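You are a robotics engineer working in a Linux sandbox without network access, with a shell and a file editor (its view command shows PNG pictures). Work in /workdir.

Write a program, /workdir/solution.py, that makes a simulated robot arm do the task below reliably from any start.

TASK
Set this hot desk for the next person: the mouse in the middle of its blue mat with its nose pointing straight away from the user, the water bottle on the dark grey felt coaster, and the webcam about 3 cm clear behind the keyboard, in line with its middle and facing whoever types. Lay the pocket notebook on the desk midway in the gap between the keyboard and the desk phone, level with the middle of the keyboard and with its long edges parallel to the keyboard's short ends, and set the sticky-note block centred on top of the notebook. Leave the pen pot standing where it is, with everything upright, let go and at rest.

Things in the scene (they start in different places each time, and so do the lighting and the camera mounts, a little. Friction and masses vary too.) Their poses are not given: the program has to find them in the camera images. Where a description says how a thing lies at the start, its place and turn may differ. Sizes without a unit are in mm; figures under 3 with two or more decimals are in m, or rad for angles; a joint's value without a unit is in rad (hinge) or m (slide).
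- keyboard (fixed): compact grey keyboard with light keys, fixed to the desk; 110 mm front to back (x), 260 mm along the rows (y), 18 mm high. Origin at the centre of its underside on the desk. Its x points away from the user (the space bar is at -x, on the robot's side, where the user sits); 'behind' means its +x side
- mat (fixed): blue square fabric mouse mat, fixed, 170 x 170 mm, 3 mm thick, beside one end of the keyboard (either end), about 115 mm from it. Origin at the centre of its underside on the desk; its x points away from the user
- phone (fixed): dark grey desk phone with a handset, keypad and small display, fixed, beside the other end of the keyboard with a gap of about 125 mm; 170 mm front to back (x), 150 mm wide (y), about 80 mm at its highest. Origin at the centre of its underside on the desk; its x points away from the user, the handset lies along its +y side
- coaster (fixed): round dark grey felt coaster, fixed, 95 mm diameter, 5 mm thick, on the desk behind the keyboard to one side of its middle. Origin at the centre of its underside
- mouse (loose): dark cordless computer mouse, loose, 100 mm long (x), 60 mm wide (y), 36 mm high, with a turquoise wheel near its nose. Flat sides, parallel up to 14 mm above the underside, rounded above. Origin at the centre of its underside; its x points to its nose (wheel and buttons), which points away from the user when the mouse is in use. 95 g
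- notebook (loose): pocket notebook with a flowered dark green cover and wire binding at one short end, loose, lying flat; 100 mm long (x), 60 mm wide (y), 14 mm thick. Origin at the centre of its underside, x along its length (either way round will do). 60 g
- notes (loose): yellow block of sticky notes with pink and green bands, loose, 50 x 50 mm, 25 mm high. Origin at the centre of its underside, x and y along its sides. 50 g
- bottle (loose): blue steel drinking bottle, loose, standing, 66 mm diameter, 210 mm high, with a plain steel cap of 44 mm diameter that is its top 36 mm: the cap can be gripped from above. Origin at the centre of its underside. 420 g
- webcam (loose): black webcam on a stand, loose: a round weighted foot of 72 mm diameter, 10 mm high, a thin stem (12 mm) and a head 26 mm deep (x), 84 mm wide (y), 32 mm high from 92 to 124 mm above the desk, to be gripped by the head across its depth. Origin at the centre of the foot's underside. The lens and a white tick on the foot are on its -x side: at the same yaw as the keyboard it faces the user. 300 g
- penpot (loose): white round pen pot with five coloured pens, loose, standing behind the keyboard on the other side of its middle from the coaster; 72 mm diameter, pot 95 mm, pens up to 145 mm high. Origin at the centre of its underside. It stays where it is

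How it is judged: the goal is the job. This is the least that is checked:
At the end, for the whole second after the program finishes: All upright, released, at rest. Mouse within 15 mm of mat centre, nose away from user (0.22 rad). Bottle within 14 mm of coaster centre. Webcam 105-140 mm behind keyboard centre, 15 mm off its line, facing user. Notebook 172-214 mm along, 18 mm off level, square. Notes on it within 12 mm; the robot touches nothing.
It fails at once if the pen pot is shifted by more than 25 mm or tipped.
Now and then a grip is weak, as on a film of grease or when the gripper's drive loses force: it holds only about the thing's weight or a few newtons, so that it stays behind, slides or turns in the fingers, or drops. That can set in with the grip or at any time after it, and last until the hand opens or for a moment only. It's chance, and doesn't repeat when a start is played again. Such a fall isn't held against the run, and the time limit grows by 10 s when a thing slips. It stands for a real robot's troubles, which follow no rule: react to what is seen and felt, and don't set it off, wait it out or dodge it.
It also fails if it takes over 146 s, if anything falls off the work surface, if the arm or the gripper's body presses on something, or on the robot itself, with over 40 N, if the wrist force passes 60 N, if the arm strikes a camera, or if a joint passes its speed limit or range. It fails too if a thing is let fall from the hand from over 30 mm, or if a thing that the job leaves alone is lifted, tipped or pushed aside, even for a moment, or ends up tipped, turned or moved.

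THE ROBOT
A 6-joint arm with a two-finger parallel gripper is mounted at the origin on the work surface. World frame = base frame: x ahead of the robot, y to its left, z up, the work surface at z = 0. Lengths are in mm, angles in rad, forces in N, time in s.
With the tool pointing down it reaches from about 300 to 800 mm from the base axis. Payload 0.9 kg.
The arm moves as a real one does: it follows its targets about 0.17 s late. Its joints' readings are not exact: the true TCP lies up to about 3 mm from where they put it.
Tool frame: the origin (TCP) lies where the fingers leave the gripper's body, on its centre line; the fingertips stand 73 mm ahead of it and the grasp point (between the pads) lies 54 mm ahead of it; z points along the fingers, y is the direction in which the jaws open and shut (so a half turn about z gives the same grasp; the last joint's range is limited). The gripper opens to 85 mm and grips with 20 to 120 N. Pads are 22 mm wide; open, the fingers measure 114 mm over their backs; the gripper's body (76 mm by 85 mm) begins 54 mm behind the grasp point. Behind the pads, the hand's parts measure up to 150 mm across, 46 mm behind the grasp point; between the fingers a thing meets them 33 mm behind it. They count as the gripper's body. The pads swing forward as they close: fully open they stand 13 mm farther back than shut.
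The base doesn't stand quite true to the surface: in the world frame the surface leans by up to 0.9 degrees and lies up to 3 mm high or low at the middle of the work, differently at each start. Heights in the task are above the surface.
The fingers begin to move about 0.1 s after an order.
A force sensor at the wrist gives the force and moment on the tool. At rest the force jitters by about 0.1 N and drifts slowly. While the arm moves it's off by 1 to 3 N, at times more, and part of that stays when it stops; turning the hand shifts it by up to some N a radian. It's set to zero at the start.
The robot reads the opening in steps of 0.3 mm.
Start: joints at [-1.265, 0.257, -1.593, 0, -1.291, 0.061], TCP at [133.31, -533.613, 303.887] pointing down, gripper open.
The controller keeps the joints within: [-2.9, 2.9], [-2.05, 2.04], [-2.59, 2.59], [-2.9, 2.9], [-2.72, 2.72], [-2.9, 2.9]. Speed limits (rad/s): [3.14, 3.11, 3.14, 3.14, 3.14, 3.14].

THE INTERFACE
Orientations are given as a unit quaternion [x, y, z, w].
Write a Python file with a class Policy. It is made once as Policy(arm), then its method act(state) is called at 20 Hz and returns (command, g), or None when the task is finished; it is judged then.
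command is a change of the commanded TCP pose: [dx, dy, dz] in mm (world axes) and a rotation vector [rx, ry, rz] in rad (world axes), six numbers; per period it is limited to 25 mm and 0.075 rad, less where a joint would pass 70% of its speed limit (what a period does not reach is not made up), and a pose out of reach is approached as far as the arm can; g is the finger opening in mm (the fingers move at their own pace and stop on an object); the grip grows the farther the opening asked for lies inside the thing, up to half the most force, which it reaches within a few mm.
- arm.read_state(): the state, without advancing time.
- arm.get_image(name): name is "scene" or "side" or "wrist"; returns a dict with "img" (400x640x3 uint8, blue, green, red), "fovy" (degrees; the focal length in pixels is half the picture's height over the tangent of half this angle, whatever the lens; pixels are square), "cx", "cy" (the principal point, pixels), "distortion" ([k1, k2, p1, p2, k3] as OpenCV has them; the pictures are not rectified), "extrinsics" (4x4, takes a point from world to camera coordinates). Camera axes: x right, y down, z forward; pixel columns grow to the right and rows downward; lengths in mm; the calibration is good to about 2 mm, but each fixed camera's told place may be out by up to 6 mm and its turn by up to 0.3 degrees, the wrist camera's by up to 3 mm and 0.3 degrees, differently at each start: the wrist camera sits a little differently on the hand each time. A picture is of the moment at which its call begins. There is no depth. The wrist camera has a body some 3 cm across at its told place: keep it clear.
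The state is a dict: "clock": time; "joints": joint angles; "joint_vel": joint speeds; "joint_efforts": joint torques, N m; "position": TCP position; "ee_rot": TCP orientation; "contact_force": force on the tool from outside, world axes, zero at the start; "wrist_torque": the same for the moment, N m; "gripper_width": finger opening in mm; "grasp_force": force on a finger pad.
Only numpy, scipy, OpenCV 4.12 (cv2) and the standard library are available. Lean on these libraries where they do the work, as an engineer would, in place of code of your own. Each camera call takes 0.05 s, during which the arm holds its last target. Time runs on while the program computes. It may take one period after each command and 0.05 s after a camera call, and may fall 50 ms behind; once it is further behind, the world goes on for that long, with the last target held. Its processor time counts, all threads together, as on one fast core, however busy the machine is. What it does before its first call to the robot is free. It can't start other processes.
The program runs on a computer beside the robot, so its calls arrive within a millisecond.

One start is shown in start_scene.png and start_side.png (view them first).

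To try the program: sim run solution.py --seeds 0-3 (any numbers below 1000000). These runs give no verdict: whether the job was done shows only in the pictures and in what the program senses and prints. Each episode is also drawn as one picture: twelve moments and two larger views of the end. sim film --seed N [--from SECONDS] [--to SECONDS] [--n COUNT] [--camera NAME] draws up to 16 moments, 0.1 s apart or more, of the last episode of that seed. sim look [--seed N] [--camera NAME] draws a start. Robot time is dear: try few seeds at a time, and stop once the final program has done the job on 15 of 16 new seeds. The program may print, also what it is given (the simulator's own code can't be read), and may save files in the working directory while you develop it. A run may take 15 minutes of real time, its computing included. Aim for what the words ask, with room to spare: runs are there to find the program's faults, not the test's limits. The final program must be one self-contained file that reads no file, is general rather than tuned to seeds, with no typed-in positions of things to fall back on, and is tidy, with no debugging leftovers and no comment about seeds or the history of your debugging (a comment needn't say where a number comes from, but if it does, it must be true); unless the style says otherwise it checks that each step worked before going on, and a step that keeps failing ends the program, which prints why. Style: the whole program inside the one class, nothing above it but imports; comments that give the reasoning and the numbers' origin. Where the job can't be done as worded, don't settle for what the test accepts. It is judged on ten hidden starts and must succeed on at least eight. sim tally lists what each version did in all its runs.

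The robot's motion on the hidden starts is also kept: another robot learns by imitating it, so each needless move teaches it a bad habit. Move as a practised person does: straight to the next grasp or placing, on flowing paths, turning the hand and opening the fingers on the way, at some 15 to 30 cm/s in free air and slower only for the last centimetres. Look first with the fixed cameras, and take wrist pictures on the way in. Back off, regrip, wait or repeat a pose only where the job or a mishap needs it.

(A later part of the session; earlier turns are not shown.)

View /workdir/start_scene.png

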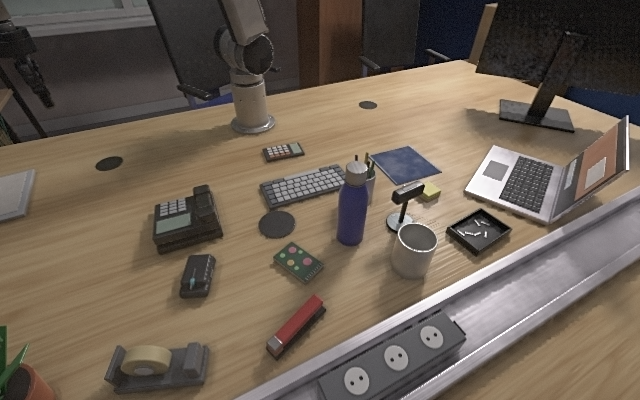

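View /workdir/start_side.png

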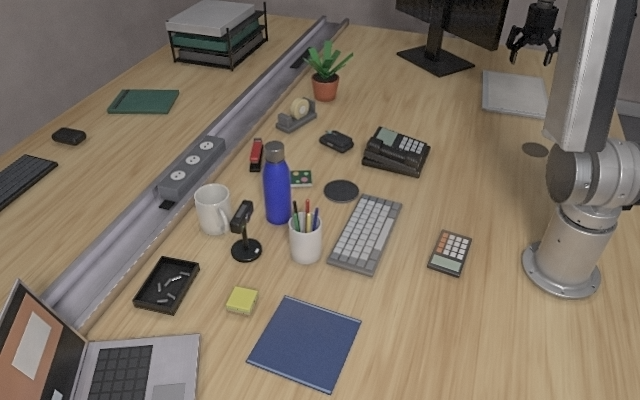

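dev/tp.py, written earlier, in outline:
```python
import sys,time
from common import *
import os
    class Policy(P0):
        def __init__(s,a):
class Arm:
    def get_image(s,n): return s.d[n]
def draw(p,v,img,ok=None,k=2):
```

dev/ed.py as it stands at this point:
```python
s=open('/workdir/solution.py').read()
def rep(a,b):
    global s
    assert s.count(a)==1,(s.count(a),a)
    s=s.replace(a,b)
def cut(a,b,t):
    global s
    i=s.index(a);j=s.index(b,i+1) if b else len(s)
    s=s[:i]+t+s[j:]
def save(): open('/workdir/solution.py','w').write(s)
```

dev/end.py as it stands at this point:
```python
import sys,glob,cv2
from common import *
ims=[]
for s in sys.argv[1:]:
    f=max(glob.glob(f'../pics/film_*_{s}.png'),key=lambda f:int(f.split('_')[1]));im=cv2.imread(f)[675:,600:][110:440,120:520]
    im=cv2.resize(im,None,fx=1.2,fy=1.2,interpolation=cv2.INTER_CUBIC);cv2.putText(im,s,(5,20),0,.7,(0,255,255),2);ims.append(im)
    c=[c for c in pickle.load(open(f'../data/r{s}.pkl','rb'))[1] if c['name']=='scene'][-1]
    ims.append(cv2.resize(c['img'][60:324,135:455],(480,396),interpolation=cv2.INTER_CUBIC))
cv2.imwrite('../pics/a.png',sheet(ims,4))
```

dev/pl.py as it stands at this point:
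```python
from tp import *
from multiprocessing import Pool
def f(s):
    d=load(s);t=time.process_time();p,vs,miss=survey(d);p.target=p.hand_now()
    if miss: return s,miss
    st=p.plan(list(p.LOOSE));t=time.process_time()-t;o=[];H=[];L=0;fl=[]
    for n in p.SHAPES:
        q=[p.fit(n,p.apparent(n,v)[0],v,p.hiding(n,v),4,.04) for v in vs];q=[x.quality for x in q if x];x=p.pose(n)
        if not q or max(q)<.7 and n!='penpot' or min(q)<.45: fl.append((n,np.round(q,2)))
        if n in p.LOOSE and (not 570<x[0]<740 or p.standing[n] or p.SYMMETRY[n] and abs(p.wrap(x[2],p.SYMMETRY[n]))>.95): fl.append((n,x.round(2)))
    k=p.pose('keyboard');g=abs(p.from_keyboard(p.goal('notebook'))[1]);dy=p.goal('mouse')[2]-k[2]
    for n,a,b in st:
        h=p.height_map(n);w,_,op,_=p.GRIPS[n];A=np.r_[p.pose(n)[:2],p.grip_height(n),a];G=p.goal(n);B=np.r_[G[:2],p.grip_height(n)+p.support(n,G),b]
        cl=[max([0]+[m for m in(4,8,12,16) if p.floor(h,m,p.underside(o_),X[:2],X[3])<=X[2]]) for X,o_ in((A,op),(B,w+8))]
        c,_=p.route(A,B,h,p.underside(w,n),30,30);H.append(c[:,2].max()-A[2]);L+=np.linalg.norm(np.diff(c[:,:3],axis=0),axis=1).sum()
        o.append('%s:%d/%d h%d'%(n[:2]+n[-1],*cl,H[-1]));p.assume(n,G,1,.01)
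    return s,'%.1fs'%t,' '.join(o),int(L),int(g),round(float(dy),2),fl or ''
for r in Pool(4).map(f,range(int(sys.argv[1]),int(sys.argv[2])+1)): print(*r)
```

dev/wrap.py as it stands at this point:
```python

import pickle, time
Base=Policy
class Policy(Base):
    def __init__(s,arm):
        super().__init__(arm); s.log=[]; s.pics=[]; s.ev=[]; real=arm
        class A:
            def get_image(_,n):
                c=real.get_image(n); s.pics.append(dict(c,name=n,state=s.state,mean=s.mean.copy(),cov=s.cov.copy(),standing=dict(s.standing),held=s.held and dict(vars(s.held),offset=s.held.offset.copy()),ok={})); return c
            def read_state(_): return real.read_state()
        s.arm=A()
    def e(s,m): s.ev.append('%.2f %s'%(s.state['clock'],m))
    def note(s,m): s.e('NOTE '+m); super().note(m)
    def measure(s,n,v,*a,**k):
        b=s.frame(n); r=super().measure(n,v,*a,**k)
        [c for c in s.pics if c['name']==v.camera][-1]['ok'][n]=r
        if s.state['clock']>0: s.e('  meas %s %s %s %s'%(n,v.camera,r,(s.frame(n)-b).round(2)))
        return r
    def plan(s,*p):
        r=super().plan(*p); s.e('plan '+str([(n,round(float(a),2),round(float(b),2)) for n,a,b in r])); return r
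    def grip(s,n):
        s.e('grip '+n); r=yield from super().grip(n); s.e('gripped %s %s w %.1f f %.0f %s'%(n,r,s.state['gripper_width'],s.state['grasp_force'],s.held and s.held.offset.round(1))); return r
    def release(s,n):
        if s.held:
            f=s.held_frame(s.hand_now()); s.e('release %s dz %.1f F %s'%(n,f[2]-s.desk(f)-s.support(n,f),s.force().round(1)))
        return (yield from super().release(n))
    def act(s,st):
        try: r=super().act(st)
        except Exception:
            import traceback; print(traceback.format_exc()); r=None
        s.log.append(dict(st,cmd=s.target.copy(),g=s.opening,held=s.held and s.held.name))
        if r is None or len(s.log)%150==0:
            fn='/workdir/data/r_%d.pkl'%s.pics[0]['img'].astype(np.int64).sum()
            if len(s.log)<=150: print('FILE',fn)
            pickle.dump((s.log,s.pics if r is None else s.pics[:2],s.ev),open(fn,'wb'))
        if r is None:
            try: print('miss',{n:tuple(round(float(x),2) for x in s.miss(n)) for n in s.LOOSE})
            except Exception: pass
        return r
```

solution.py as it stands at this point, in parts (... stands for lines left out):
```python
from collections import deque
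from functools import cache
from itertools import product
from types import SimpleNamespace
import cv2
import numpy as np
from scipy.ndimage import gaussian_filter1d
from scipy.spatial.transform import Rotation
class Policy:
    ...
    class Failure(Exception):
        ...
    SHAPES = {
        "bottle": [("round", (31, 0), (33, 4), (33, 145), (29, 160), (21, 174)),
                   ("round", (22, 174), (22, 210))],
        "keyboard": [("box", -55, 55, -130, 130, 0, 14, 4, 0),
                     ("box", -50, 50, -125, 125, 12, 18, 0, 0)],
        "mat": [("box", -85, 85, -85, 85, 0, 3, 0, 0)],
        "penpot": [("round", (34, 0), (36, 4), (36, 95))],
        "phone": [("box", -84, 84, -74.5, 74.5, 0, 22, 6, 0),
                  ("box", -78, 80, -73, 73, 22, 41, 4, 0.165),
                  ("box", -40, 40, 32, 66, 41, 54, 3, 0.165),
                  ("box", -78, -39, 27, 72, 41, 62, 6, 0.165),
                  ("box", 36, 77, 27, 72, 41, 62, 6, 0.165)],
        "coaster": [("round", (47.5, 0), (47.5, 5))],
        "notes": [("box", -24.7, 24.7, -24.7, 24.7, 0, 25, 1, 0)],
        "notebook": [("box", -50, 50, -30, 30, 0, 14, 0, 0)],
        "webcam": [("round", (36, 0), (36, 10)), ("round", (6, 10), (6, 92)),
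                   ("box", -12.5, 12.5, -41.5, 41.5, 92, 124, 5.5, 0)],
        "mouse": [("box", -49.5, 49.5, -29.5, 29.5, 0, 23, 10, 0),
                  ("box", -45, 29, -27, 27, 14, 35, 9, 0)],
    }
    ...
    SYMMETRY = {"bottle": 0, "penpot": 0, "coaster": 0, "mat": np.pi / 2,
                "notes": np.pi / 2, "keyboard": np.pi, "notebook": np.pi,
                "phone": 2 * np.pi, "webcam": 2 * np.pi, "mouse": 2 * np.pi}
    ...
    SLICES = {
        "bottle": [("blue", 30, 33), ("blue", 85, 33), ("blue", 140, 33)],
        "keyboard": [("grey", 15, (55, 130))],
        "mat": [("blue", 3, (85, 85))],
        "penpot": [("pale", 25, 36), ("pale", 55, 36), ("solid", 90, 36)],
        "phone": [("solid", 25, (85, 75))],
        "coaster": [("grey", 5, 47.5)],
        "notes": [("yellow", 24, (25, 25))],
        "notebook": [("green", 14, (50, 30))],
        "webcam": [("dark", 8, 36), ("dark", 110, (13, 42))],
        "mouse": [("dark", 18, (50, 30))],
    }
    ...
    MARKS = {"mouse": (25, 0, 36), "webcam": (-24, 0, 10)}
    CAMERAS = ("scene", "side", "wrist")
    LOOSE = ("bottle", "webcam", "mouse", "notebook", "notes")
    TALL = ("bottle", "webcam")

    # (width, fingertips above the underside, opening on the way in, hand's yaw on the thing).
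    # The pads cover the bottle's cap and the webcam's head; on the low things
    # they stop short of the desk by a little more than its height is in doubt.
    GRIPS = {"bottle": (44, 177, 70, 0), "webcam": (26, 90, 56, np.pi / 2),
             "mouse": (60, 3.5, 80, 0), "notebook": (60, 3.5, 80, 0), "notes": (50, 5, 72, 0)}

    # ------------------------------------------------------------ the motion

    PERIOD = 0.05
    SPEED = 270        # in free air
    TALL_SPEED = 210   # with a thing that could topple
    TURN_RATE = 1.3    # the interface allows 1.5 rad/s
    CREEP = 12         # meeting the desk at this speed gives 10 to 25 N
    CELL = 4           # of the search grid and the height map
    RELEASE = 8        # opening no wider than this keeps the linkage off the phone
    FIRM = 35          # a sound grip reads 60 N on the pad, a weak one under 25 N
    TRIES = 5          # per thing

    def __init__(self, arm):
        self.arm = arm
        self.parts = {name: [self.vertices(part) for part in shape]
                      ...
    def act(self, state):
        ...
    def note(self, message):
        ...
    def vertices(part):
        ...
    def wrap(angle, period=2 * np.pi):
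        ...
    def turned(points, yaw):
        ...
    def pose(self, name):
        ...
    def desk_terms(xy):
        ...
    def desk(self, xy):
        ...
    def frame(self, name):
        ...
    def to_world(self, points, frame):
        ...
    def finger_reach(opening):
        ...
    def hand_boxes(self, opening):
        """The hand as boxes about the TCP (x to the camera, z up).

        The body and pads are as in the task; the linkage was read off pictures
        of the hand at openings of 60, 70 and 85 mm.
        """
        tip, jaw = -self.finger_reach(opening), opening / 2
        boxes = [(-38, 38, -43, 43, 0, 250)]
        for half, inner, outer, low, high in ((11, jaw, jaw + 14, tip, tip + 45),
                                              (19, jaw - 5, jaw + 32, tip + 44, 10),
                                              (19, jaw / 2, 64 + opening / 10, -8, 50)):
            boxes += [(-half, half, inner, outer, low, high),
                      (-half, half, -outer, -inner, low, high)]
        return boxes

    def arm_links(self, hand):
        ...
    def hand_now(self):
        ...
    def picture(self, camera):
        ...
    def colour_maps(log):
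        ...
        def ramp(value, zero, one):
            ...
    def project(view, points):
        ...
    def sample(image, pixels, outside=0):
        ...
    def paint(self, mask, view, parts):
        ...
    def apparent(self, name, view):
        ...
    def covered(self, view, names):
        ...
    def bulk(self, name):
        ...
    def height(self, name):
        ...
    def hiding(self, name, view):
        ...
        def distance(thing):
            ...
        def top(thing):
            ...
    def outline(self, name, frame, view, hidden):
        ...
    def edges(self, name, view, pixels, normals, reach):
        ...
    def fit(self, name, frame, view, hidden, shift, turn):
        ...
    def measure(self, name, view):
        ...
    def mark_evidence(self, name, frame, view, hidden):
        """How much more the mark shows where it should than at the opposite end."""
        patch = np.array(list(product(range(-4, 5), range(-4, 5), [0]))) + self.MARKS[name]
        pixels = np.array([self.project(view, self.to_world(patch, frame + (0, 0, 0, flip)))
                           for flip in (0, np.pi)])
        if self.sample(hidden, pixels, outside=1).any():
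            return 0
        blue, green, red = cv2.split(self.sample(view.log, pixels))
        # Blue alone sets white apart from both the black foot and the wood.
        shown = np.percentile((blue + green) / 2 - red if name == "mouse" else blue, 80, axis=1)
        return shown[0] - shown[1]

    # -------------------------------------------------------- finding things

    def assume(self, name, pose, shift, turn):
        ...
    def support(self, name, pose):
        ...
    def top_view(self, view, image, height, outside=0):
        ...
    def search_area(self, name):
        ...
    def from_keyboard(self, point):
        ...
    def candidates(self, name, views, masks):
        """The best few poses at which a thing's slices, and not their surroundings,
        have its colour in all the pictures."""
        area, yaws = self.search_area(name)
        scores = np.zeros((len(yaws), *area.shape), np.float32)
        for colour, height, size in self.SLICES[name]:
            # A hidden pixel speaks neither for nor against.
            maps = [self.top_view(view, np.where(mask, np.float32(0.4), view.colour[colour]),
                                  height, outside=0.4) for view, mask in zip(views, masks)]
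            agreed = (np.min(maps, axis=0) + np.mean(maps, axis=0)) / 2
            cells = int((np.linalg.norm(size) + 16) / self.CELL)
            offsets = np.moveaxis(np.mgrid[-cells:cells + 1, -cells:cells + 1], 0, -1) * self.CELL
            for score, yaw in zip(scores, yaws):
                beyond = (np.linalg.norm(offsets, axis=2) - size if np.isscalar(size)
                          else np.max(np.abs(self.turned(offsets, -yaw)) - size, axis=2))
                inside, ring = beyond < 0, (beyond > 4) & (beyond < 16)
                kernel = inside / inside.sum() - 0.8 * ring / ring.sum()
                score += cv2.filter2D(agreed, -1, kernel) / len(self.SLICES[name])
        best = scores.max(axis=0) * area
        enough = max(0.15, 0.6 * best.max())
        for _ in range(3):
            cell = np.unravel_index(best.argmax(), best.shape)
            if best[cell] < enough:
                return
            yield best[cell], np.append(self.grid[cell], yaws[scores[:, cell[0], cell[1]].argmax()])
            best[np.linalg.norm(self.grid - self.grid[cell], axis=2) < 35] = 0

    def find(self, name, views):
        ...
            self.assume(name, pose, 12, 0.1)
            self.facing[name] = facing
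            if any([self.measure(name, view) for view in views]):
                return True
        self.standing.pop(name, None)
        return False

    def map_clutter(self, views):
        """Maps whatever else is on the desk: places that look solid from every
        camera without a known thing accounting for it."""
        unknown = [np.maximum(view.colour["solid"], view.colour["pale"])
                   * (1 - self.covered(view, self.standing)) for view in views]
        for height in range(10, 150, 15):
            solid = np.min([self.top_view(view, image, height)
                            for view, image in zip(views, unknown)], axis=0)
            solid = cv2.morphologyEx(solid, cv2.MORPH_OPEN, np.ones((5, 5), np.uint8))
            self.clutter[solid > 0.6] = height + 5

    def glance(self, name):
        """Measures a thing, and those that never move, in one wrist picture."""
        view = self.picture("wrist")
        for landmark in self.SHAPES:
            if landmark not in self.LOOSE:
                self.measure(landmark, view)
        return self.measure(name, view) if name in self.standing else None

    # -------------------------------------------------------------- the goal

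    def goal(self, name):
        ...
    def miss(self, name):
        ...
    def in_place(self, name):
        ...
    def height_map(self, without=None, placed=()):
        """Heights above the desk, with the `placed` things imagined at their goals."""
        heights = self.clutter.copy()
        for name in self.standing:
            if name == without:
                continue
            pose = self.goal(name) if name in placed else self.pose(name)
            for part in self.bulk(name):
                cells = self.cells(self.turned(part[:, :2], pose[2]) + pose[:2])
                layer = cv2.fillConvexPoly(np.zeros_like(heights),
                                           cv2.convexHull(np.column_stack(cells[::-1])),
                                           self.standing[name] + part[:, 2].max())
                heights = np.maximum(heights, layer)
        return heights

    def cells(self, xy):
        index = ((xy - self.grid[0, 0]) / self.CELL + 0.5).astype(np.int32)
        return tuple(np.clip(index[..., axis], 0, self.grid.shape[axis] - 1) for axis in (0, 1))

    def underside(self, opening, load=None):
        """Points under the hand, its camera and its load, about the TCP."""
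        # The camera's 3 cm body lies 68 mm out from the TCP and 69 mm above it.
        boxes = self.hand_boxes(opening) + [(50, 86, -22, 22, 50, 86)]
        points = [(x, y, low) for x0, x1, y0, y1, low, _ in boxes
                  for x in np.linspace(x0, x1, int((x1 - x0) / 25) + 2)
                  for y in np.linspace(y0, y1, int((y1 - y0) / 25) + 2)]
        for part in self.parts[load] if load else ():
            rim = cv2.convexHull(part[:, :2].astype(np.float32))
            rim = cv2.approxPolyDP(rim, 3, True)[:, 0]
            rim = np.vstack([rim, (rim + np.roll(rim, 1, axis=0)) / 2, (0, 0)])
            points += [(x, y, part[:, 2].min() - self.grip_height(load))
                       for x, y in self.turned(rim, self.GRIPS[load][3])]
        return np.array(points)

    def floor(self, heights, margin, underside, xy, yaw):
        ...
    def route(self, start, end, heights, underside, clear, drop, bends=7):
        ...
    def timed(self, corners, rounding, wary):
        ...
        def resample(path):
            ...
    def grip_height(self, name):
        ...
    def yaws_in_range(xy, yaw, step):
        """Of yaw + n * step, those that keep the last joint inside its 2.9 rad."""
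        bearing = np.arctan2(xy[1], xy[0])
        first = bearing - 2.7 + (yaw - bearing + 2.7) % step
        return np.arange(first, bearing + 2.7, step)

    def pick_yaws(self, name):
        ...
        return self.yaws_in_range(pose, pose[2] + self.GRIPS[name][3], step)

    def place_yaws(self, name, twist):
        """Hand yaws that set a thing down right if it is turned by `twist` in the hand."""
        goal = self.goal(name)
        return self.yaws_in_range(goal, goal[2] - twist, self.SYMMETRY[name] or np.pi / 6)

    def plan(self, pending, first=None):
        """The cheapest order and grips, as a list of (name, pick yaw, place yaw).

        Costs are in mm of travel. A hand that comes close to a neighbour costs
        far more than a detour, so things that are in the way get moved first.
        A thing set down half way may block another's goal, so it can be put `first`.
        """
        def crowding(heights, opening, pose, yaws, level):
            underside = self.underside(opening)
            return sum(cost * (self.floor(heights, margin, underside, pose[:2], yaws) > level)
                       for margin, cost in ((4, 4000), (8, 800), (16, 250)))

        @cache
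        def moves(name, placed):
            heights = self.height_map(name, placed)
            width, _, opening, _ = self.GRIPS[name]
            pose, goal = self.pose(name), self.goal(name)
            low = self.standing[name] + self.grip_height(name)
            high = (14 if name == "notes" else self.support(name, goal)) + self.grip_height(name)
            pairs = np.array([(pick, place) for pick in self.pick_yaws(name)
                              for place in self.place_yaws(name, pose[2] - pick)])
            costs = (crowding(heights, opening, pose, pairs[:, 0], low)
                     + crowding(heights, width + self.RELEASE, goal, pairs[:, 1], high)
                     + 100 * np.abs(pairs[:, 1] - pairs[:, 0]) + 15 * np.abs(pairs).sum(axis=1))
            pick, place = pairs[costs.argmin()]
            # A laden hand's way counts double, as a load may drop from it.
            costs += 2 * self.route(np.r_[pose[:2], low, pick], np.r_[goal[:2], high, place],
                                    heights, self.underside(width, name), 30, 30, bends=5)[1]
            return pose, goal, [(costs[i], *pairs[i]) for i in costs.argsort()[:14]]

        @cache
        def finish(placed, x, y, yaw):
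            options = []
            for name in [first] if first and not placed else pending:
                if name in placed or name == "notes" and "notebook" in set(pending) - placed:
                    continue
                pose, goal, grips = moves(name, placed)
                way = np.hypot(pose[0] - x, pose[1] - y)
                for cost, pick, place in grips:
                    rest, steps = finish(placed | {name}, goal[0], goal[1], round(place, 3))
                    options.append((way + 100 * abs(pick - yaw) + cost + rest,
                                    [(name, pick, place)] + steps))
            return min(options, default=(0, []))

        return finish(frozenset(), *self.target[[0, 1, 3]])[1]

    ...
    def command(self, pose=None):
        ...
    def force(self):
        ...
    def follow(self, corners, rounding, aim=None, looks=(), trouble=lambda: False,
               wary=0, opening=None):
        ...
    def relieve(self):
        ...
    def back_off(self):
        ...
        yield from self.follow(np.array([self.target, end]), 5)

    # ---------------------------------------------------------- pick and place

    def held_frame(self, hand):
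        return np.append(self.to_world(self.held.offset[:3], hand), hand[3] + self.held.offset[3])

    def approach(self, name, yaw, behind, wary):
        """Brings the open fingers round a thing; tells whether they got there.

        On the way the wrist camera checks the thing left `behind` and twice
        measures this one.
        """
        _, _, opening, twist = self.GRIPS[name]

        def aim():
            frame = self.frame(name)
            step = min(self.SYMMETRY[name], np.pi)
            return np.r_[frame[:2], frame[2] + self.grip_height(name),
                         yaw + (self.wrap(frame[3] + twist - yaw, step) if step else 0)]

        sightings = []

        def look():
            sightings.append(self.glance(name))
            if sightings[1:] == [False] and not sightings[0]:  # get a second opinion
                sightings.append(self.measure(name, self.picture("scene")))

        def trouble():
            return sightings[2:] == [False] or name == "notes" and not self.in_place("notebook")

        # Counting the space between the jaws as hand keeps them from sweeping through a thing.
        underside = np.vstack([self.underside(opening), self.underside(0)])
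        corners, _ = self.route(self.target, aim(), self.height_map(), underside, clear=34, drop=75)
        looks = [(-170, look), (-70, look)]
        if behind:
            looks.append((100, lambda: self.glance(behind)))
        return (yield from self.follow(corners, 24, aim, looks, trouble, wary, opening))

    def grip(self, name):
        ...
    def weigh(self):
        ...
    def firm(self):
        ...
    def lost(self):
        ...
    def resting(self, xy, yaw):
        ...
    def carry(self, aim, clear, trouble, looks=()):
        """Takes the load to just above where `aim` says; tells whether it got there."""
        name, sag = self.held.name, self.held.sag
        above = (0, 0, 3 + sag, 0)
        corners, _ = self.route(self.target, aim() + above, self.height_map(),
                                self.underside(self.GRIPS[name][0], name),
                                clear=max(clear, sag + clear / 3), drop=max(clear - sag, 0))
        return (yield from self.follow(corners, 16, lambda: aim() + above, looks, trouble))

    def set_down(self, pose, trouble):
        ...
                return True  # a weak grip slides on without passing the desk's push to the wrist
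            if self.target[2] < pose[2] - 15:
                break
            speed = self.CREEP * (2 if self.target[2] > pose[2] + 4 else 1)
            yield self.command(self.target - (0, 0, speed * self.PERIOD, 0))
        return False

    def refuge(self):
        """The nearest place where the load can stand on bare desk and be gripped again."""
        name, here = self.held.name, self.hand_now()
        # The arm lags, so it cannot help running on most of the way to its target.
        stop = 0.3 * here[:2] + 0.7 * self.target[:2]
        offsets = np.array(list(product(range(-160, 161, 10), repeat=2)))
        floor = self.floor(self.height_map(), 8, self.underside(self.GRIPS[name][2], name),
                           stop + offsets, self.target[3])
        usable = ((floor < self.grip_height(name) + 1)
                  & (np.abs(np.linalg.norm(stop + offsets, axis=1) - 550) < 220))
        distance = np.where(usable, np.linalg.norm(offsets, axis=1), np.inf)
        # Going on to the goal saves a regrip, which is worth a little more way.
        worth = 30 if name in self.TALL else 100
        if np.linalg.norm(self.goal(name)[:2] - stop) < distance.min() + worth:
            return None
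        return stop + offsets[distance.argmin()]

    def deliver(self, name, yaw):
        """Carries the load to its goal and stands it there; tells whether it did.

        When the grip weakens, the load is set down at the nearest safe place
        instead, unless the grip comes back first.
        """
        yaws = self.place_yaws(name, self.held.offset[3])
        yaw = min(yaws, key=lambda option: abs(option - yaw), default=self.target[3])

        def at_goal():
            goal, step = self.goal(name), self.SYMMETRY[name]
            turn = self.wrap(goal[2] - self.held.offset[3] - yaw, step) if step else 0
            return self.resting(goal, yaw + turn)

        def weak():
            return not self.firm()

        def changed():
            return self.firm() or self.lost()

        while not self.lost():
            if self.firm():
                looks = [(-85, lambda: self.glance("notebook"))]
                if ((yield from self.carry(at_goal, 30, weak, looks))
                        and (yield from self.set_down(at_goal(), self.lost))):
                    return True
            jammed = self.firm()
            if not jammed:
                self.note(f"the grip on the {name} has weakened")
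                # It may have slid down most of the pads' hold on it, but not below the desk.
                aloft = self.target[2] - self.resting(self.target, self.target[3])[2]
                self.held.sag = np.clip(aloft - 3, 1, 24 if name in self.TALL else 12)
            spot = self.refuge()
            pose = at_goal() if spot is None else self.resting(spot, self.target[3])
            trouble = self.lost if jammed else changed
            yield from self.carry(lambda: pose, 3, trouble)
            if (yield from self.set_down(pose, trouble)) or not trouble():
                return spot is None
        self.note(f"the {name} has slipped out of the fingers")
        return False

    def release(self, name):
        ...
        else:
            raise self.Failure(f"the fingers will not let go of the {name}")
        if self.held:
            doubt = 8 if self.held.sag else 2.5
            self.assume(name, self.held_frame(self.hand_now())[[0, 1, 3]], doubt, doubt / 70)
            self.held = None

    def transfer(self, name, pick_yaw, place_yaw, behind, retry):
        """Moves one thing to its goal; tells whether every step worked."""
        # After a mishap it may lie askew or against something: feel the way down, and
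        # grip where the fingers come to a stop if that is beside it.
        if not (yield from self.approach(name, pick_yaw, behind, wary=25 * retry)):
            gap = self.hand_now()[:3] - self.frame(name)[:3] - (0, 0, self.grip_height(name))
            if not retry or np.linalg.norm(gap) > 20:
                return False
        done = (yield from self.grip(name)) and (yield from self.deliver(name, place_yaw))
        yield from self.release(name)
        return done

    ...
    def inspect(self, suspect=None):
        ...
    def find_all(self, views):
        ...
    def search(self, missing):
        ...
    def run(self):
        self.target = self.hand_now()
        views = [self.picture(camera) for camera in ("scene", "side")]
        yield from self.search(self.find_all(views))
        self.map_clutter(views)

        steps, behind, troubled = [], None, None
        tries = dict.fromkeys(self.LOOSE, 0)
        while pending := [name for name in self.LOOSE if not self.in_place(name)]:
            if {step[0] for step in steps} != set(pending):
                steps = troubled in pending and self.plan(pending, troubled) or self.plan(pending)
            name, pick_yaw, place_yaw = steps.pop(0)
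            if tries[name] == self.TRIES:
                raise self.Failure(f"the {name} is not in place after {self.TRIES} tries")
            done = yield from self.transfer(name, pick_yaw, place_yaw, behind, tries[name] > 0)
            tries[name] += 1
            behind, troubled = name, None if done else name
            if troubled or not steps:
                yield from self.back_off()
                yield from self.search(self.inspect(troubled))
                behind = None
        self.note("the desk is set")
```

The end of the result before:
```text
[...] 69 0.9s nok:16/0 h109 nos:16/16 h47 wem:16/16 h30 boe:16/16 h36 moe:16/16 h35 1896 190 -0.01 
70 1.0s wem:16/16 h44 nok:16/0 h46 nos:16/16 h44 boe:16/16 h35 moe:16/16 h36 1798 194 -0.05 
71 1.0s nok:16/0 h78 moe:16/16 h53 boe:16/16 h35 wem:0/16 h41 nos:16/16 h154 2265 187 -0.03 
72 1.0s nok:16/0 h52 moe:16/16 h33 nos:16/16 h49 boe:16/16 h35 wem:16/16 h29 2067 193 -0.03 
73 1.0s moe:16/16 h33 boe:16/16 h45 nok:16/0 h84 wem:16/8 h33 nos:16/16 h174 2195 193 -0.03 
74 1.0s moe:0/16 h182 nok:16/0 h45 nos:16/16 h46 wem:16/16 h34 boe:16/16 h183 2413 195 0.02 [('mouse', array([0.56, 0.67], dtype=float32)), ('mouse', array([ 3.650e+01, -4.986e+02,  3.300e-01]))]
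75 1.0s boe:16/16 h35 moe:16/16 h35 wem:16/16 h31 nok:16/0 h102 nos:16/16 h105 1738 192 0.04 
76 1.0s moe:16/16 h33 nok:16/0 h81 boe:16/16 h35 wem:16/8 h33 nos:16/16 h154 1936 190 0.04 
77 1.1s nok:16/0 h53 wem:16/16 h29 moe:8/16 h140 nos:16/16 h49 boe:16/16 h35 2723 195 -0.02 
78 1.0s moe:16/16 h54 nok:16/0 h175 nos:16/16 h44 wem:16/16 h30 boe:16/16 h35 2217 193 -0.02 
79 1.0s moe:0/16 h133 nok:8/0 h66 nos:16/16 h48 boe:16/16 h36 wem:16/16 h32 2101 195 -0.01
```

```bash
cd /workdir/dev; cat > v2.py <<'E'
from tp import *
ims=[]
for s,n in((11,'notebook'),(32,'mouse'),(36,'notebook'),(64,'notebook'),(66,'notebook'),(67,'notes'),(71,'webcam'),(79,'mouse'),(17,'mouse'),(49,'notebook')):
    d=load(s);p,vs,_=survey(d);p.target=p.hand_now()
    for m,a,b in p.plan(list(p.LOOSE)):
        if m==n: break
        p.assume(m,p.goal(m),1,.01)
    h=p.height_map(n);x=p.pose(n);U=p.to_world(p.underside(p.GRIPS[n][2]),np.r_[x[:2],p.grip_height(n),a]);i,j=p.cells(x[:2])
    im=cv2.applyColorMap(cv2.resize(h[i-38:i+38,j-38:j+38],None,fx=5,fy=5,interpolation=0),cv2.COLORMAP_VIRIDIS);H=cv2.dilate(h,np.ones((3,3)))[p.cells(U[:,:2])]
    for u,hh in zip(U,H): cv2.circle(im,tuple(int(k) for k in((u[:2]-p.grid[i-38,j-38])/4*5+2)[::-1]),2,(0,0,255) if hh>u[2] else (255,255,255),-1)
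    im=im[::-1,::-1].copy();cv2.putText(im,f'{s} {n}',(5,20),0,.6,(0,255,255),2);ims.append(im);print(s,[(int(a),int(b)) for a,b in zip(H,U[:,2]) if a>b],p.from_keyboard(p.pose('phone')).round())
for s in (0,15,26):
    d=load(s);p,vs,_=survey(d)
    for v in vs:
        f=p.apparent('webcam',v)[0];print(s,v.camera,p.mark_evidence('webcam',f,v,p.hiding('webcam',v)),p.facing['webcam']);u=p.project(v,f[:3])
        im=cv2.resize(cv2.getRectSubPix(d[v.camera]['img'],(47,47),tuple(u)),(380,380),interpolation=cv2.INTER_CUBIC)
        for x in(-24,24): cv2.circle(im,tuple(int(k) for k in (p.project(v,p.to_world([x,0,10],f))-u)*380/47+190),3,(0,0,255),-1)
        ims.append(im)
A=sheet(ims[:15],5);B=np.hstack([cv2.resize(load(s)[c]['img'][90:330,150:435],(475,400),interpolation=2) for s in(40,74) for c in('scene','side')])
cv2.imwrite('../pics/a.png',np.vstack([A,B]))
E
OMP_NUM_THREADS=1 python3 v2.py
```

View /workdir/pics/a.png

```text
11 [(135, 121)] [ 19. 329.]
32 [(150, 121), (150, 121)] [ 17. 330.]
36 [(145, 9), (145, 53), (145, 53), (145, 53), (145, 53), (145, 63), (145, 63), (145, 63), (145, 63), (145, 63)] [  15. -329.]
64 [(150, 121)] [  2. 321.]
66 [(25, 9)] [ 11. 334.]
67 [(75, 74), (75, 74), (105, 54), (75, 54), (105, 66), (90, 66)] [  13. -333.]
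71 [(145, 137)] [ 12. 320.]
79 [(150, 53), (150, 53), (150, 63), (150, 63)] [   3. -336.]
17 [(135, 121)] [ 16. 322.]
49 [] [  14. -340.]
0 scene 0.1992929 0.054652497
0 side 0 0.054652497
15 scene 0.27843142 0.40500432
15 side 0 0.40500432
26 scene 0.37667656 0.5469783
26 side 0 0.5469783
```

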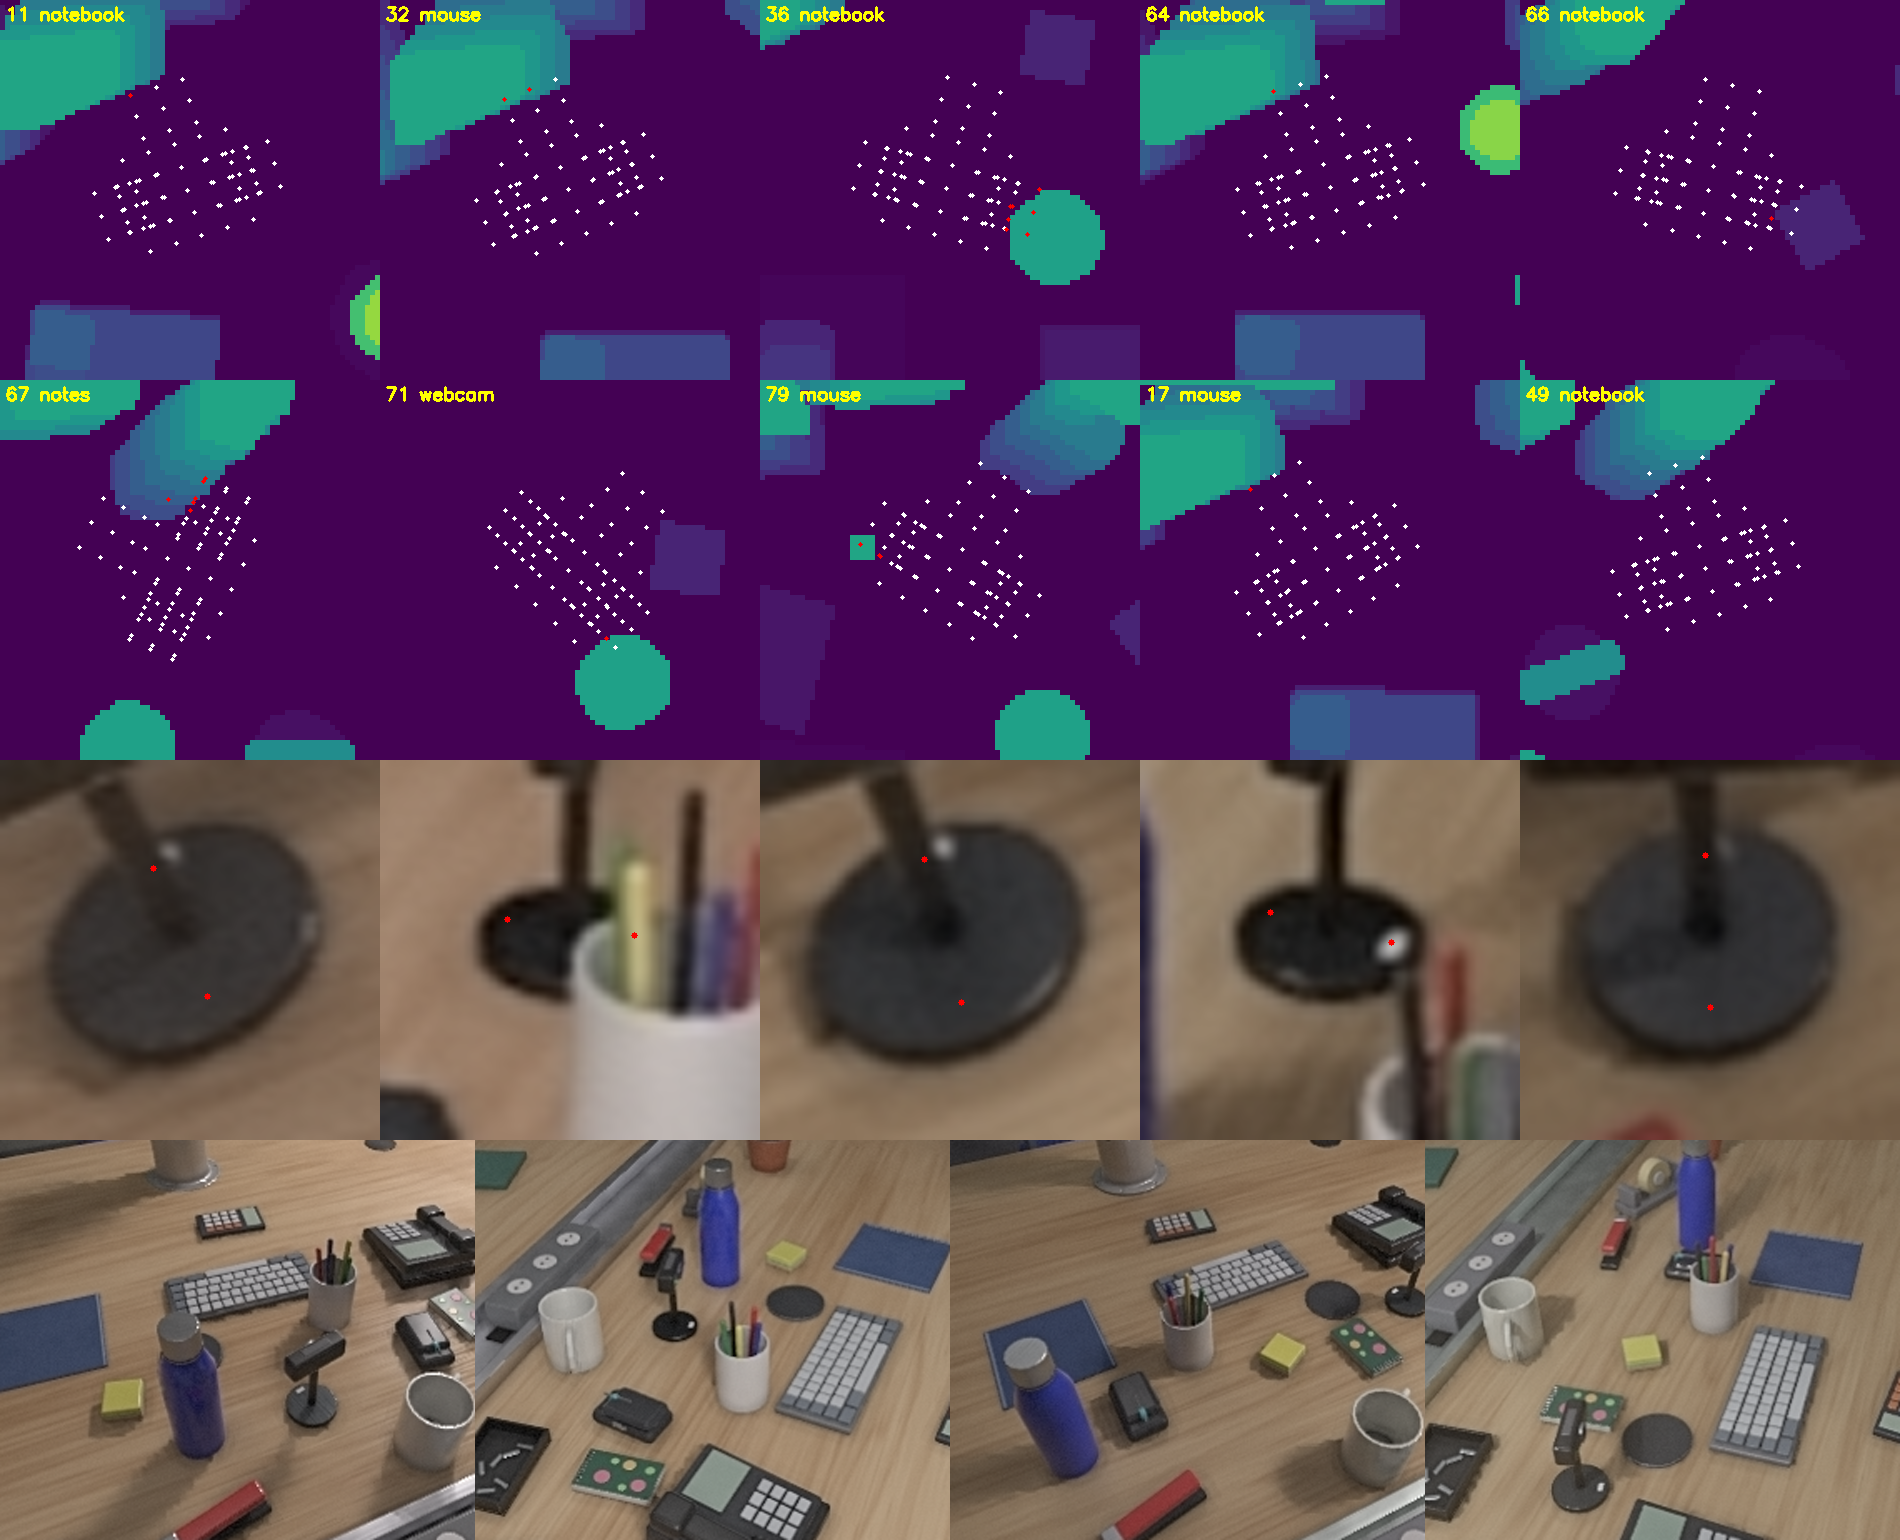

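```bash
cd /workdir/dev; python3 - <<'E'
from ed import *
cut('    def map_clutter','    def glance','''    def map_clutter(self, views):
        """Maps whatever else is on the desk: places that look solid from every
        camera, all the way up from the desk, without a known thing accounting for it."""
        known = [self.covered(view, self.standing) for view in views]
        filled = [np.maximum(view.colour["solid"], view.colour["pale"]) for view in views]
        grounded = np.ones(self.clutter.shape, bool)
        for height in range(10, 140, 15):
            grounded &= np.all([self.top_view(view, image, height) > 0.4
                                for view, image in zip(views, filled)], axis=0)
            explained = np.any([self.top_view(view, mask, height)
                                for view, mask in zip(views, known)], axis=0)
            strange = cv2.morphologyEx(np.uint8(grounded & ~explained), cv2.MORPH_OPEN,
                                       np.ones((5, 5), np.uint8))
            self.clutter[strange > 0] = height + 5

''')
cut('        patch = np.array(list','    # -----','''        patch = np.array(list(product(range(-4, 5), range(-4, 5), [0]))) + self.MARKS[name]
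        pixels = np.array([self.project(view, self.to_world(patch, frame + (0, 0, 0, turn)))
                           for turn in (0, np.pi, np.pi / 2, -np.pi / 2)])
        blue, green, red = cv2.split(self.sample(view.log, pixels))
        if name == "mouse":
            shown = (blue + green) / 2 - red
        else:  # the tick is far lighter than the rest of the foot; shade and sheen only a little
            shown = blue - np.median(blue, axis=1)[2:].max() - 0.3
        in_sight = ~self.sample(hidden, pixels, outside=1).any(axis=1)
        shown = np.maximum(np.percentile(shown, 80, axis=1), 0) * in_sight
        return shown[0] - shown[1]

''')
rep('''            agreed = (np.min(maps, axis=0) + np.mean(maps, axis=0)) / 2
''','''            agreed = np.mean(maps, axis=0)
            if colour not in ("green", "yellow"):  # rare colours, which glare can wipe out
                agreed = (agreed + np.min(maps, axis=0)) / 2
''')
cut('            for part in self.bulk(name):\n                cells','        return heights','''            for part, shape in zip(self.bulk(name), self.SHAPES[name]):
                corners = np.column_stack(self.cells(self.turned(part[:, :2], pose[2]) + pose[:2]))
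                low, high = corners.min(axis=0), corners.max(axis=0) + 1
                window = np.s_[low[0]:high[0], low[1]:high[1]]
                inside = cv2.fillConvexPoly(np.zeros(high - low, np.uint8),
                                            cv2.convexHull(corners[:, ::-1] - low[::-1]), 1)
                rise = shape[-1] if shape[0] == "box" else 0
                top = (self.standing[name] + np.max(part[:, 2] - rise * part[:, 0])
                       + rise * (self.grid[window] - pose[:2]) @ self.turned((1, 0), pose[2]))
                heights[window] = np.maximum(heights[window], inside * top)
''')
rep('''    def underside(self, opening, load=None):
        """Points under the hand, its camera and its load, about the TCP."""''','''    def underside(self, opening, load=None, ahead=0):
        """Points under the hand, its camera and a load centred `ahead` of it, about the TCP."""''')
rep('points += [(x, y, part[:, 2].min()','points += [(x + ahead, y, part[:, 2].min()')
rep('(19, jaw - 5, jaw + 32','(16, jaw - 5, jaw + 32');rep('(19, jaw / 2, 64','(16, jaw / 2, 64')
rep('''bearing - 2.7 + (yaw - bearing + 2.7) % step
        return np.arange(first, bearing + 2.7, step)''','''bearing - 2.75 + (yaw - bearing + 2.75) % step
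        return np.arange(first, bearing + 2.75, step)''')
rep('''(50, 5, 72, 0)}
''','''(50, 5, 72, 0)}
    # How far off its middle a thing can be gripped with the 22 mm pads still on its flat sides.
    LEEWAY = {"webcam": 20, "mouse": 28, "notebook": 38}
''')
cut('    def plan(','        Costs are','''    def plan(self, pending, first=None):
        """The cheapest order and grips, as a list of steps.

''')
cut('        def crowding(','    # -----','''        @cache
        def steps_for(name, placed):
            return self.grips(name, self.height_map(name, placed))

        @cache
        def finish(placed, x, y, yaw):
            options = []
            for name in [first] if first and not placed else pending:
                if name in placed or name == "notes" and "notebook" in set(pending) - placed:
                    continue
                way = np.linalg.norm(self.pose(name)[:2] - (x, y))
                for step in steps_for(name, placed):
                    rest, steps = finish(placed | {name}, *goals[name], round(step.place, 3))
                    options.append((way + 100 * abs(step.pick - yaw) + step.cost + rest,
                                    [step] + steps))
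            return min(options, key=lambda option: option[0], default=(0, []))

        goals = {name: self.goal(name)[:2] for name in pending}
        return finish(frozenset(), *self.target[[0, 1, 3]])[1]

''')
rep('''    def plan(self''','''    def grips(self, name, heights):
        """The best few ways to move one thing: hand yaws at both ends, how far
        `ahead` of the hand the thing's middle is, and the opening on the way in."""
        def crowding(opening, pose, yaws, level):
            xy = pose[:2] - ahead[:, None] * np.column_stack([np.cos(yaws), np.sin(yaws)])
            underside = self.underside(opening)
            return sum(cost * (self.floor(heights, margin, underside, xy, yaws) > level)
                       for margin, cost in ((0, 6000), (4, 2500), (8, 800), (16, 200)))

        width, _, wide, _ = self.GRIPS[name]
        pose, goal = self.pose(name), self.goal(name)
        low = self.standing[name] + self.grip_height(name)
        high = (14 if name == "notes" else self.support(name, goal)) + self.grip_height(name)
        pick, place, ahead = np.array([
            (pick, place, ahead) for pick in self.pick_yaws(name)
            for place in self.place_yaws(name, pose[2] - pick)
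            for ahead in np.unique(np.linspace(-1, 1, 5) * self.LEEWAY.get(name, 0))]).T

        openings = np.array([wide, width + 12])
        at_pick = np.array([crowding(opening, pose, pick, low) + 300 * (opening < wide)
                            for opening in openings])
        at_goal = crowding(width + self.RELEASE, goal, place, high)
        # A grip that gets a thing out of a corner may not fit at the goal; the
        # thing is then set down in the open and gripped anew by its middle.
        via_stopover = at_goal[ahead == 0].min() + 2000
        if name == "notebook":
            # Its gap is tighter than the map can tell, and only the handset's waist leaves room.
            at_goal = np.where(np.abs(ahead) > 20, np.inf, at_goal[ahead == 0].min())
        costs = (at_pick.min(axis=0) + np.minimum(at_goal, via_stopover) + 25 * np.abs(ahead)
                 + 100 * np.abs(place - pick) + 15 * (np.abs(pick) + np.abs(place)))
        # A laden hand's way counts double, as a load may drop from it.
        best = costs.argmin()
        costs += 2 * self.route(np.r_[pose[:2], low, pick[best]], np.r_[goal[:2], high, place[best]],
                                heights, self.underside(width, name), 30, 30, bends=5)[1]
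        return [SimpleNamespace(name=name, cost=costs[i], pick=pick[i], place=place[i],
                                ahead=ahead[i], opening=openings[at_pick[:, i].argmin()],
                                stopover=at_goal[i] > via_stopover)
                for i in costs.argsort()[:12]]

    def plan(self''')
rep('def approach(self, name, yaw, behind, wary):','def approach(self, step, behind, wary):')
cut('        _, _, opening, twist','        sightings = []','''        name = step.name
''')
rep('''    def approach(''','''    def grip_pose(self, step):
        """The hand's pose for a step's grip, by the latest estimate of the thing."""
        frame, period = self.frame(step.name), min(self.SYMMETRY[step.name], np.pi)
        square = frame[3] + self.GRIPS[step.name][3]
        frame[3] = step.pick + (self.wrap(square - step.pick, period) if period else 0)
        return np.append(self.to_world((-step.ahead, 0, self.grip_height(step.name)), frame),
                         frame[3])

    def approach(''')
rep('''self.underside(opening), self.underside(0)])
        corners, _ = self.route(self.target, aim(), self.height_map(), underside, clear=34, drop=75)''','''self.underside(step.opening), self.underside(0)])
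        corners, _ = self.route(self.target, self.grip_pose(step), self.height_map(), underside,
                                clear=34, drop=75)''')
rep('self.follow(corners, 24, aim, looks, trouble, wary, opening))','''self.follow(corners, 24, lambda: self.grip_pose(step), looks, trouble,
                                       wary, step.opening))''')
rep('self.underside(self.GRIPS[name][0], name),','self.underside(self.GRIPS[name][0], name, self.held.offset[0]),')
rep('''    def refuge(self):
        """The nearest place where the load can stand on bare desk and be gripped again."""''','''    def refuge(self, goal_allowed):
        """The nearest place where the load can stand on bare desk and be gripped
        again, or None if its goal will do as well."""''')
rep('''        name, here = self.held.name, self.hand_now()
''','''        name = self.held.name
''')
rep('0.3 * here[:2] + 0.7 * self.target[:2]','self.held_frame(0.3 * self.hand_now() + 0.7 * self.target)[:2]')
rep('self.height_map(), 8, self.underside','self.height_map(), 12, self.underside')
rep('        if np.linalg.norm(self.goal(name)[:2] - stop)','        if goal_allowed and np.linalg.norm(self.goal(name)[:2] - stop)')
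rep('def deliver(self, name, yaw):','def deliver(self, step):')
rep('''        yaws = self.place_yaws(name, self.held.offset[3])
        yaw = min(yaws, key=lambda option: abs(option - yaw), default=self.target[3])

        def at_goal():
            goal, step = self.goal(name), self.SYMMETRY[name]
            turn = self.wrap(goal[2] - self.held.offset[3] - yaw, step) if step else 0
''','''        name = step.name
        yaws = self.place_yaws(name, self.held.offset[3])
        yaw = min(yaws, key=lambda option: abs(option - step.place), default=self.target[3])
        stopover = self.resting(self.refuge(False), self.target[3]) if step.stopover else None

        def at_goal():
            if step.stopover:
                return stopover
            goal, period = self.goal(name), self.SYMMETRY[name]
            turn = self.wrap(goal[2] - self.held.offset[3] - yaw, period) if period else 0
''')
rep('''self.lost))):
                    return True''','''self.lost))):
                    return not step.stopover''')
rep('spot = self.refuge()','spot = self.refuge(not step.stopover)')
rep('def transfer(self, name, pick_yaw, place_yaw, behind, retry):','def transfer(self, step, behind, retry):')
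cut('        if not (yield from self.approach(','        return done','''        if not (yield from self.approach(step, behind, wary=25 * retry)):
            if not retry or np.linalg.norm((self.hand_now() - self.grip_pose(step))[:3]) > 20:
                return False
        done = (yield from self.grip(step.name)) and (yield from self.deliver(step))
        yield from self.release(step.name)
''')
rep('{step[0] for','{step.name for')
rep('''name, pick_yaw, place_yaw = steps.pop(0)
''','''step = steps.pop(0)
            name = step.name
''')
rep('self.transfer(name, pick_yaw, place_yaw, behind','self.transfer(step, behind')
rep('RELEASE = 8 ','RELEASE = 7 ')
save()
E
sed -i 's/\[(n,round(float(a),2),round(float(b),2)) for n,a,b in r\]/["%s %.1f %.1f a%d o%d%s"%(x.name,x.pick,x.place,x.ahead,x.opening," STOP"*int(x.stopover)) for x in r]/' wrap.py
python3 - <<'E'
s=open('pl.py').read()
s=s.replace("for n,a,b in st:","for S in st:\n        n,a,b=S.name,S.pick,S.place").replace("        cl=[","        A[:2]=p.grip_pose(S)[:2];op=S.opening\n        cl=[").replace("        o.append(","        if cl[0]<8 or cl[1]<8 and n!='notebook' or S.ahead or S.stopover or op!=p.GRIPS[n][2]: fl.append((n,cl,float(S.ahead),int(op),bool(S.stopover)))\n        o.append(")
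s=s.replace("' '.join(o),int(L),int(g),round(float(dy),2),","int(p.from_keyboard(p.goal('notebook'))[1]),").replace(": print(*r)",":\n    if r[-1] or -190<r[2]<0: print(*r)")
open('pl.py','w').write(s)
E
export OMP_NUM_THREADS=1; python3 pl.py 0 79; python3 - <<'E'
from tp import *
p,vs,_=survey(load(74));del p.standing['mouse']
for sc,po in p.candidates('mouse',vs,[p.covered(v,p.standing) for v in vs]):
    p.assume('mouse',po,12,.1);print(sc,po,[(f:=p.fit('mouse',p.apparent('mouse',v)[0],v,p.hiding('mouse',v),14,.2)) and (f.quality,f.frame) for v in vs])
cv2.imwrite('../pics/a.png',sheet([(v.colour[k]*255).astype(np.uint8) for v in vs for k in('dark','blue','solid')],3))
E
```

View /workdir/pics/a.png

```text
8 1.2s 193 [('penpot', array([0.44, 0.84], dtype=float32))]
10 1.2s -195 [('notebook', [8, 4], 0.0, 72, False)]
11 1.1s 191 [('webcam', [16, 4], 0.0, 56, False)]
13 1.1s -189 
15 1.2s 196 [('webcam', [16, 0], 0.0, 56, False)]
23 1.1s -189 
25 1.1s -196 [('webcam', [16, 4], 0.0, 56, False)]
36 1.1s -191 [('notebook', [8, 0], -38.0, 80, True)]
42 1.1s -189 
49 1.2s -197 [('notebook', [16, 8], 19.0, 80, False)]
52 1.1s -189 
60 1.0s -193 [('mouse', [16, 16], -14.0, 80, False)]
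66 1.1s 194 [('notebook', [12, 12], -19.0, 80, False)]
71 1.1s 187 [('webcam', [8, 16], 0.0, 38, False)]
74 1.2s 195 [('mouse', array([0.56, 0.67], dtype=float32)), ('mouse', array([ 3.650e+01, -4.986e+02,  3.300e-01]))]
0.85456175 [  40. -492.    0.] [(np.float32(0.47716212), array([ 4.08360418e+01, -4.88525707e+02,  5.30929917e+00, -2.48052337e-01])), (np.float32(0.6261662), array([ 3.82364916e+01, -4.97738914e+02,  1.03251136e+00,  2.32295577e-01]))]
```

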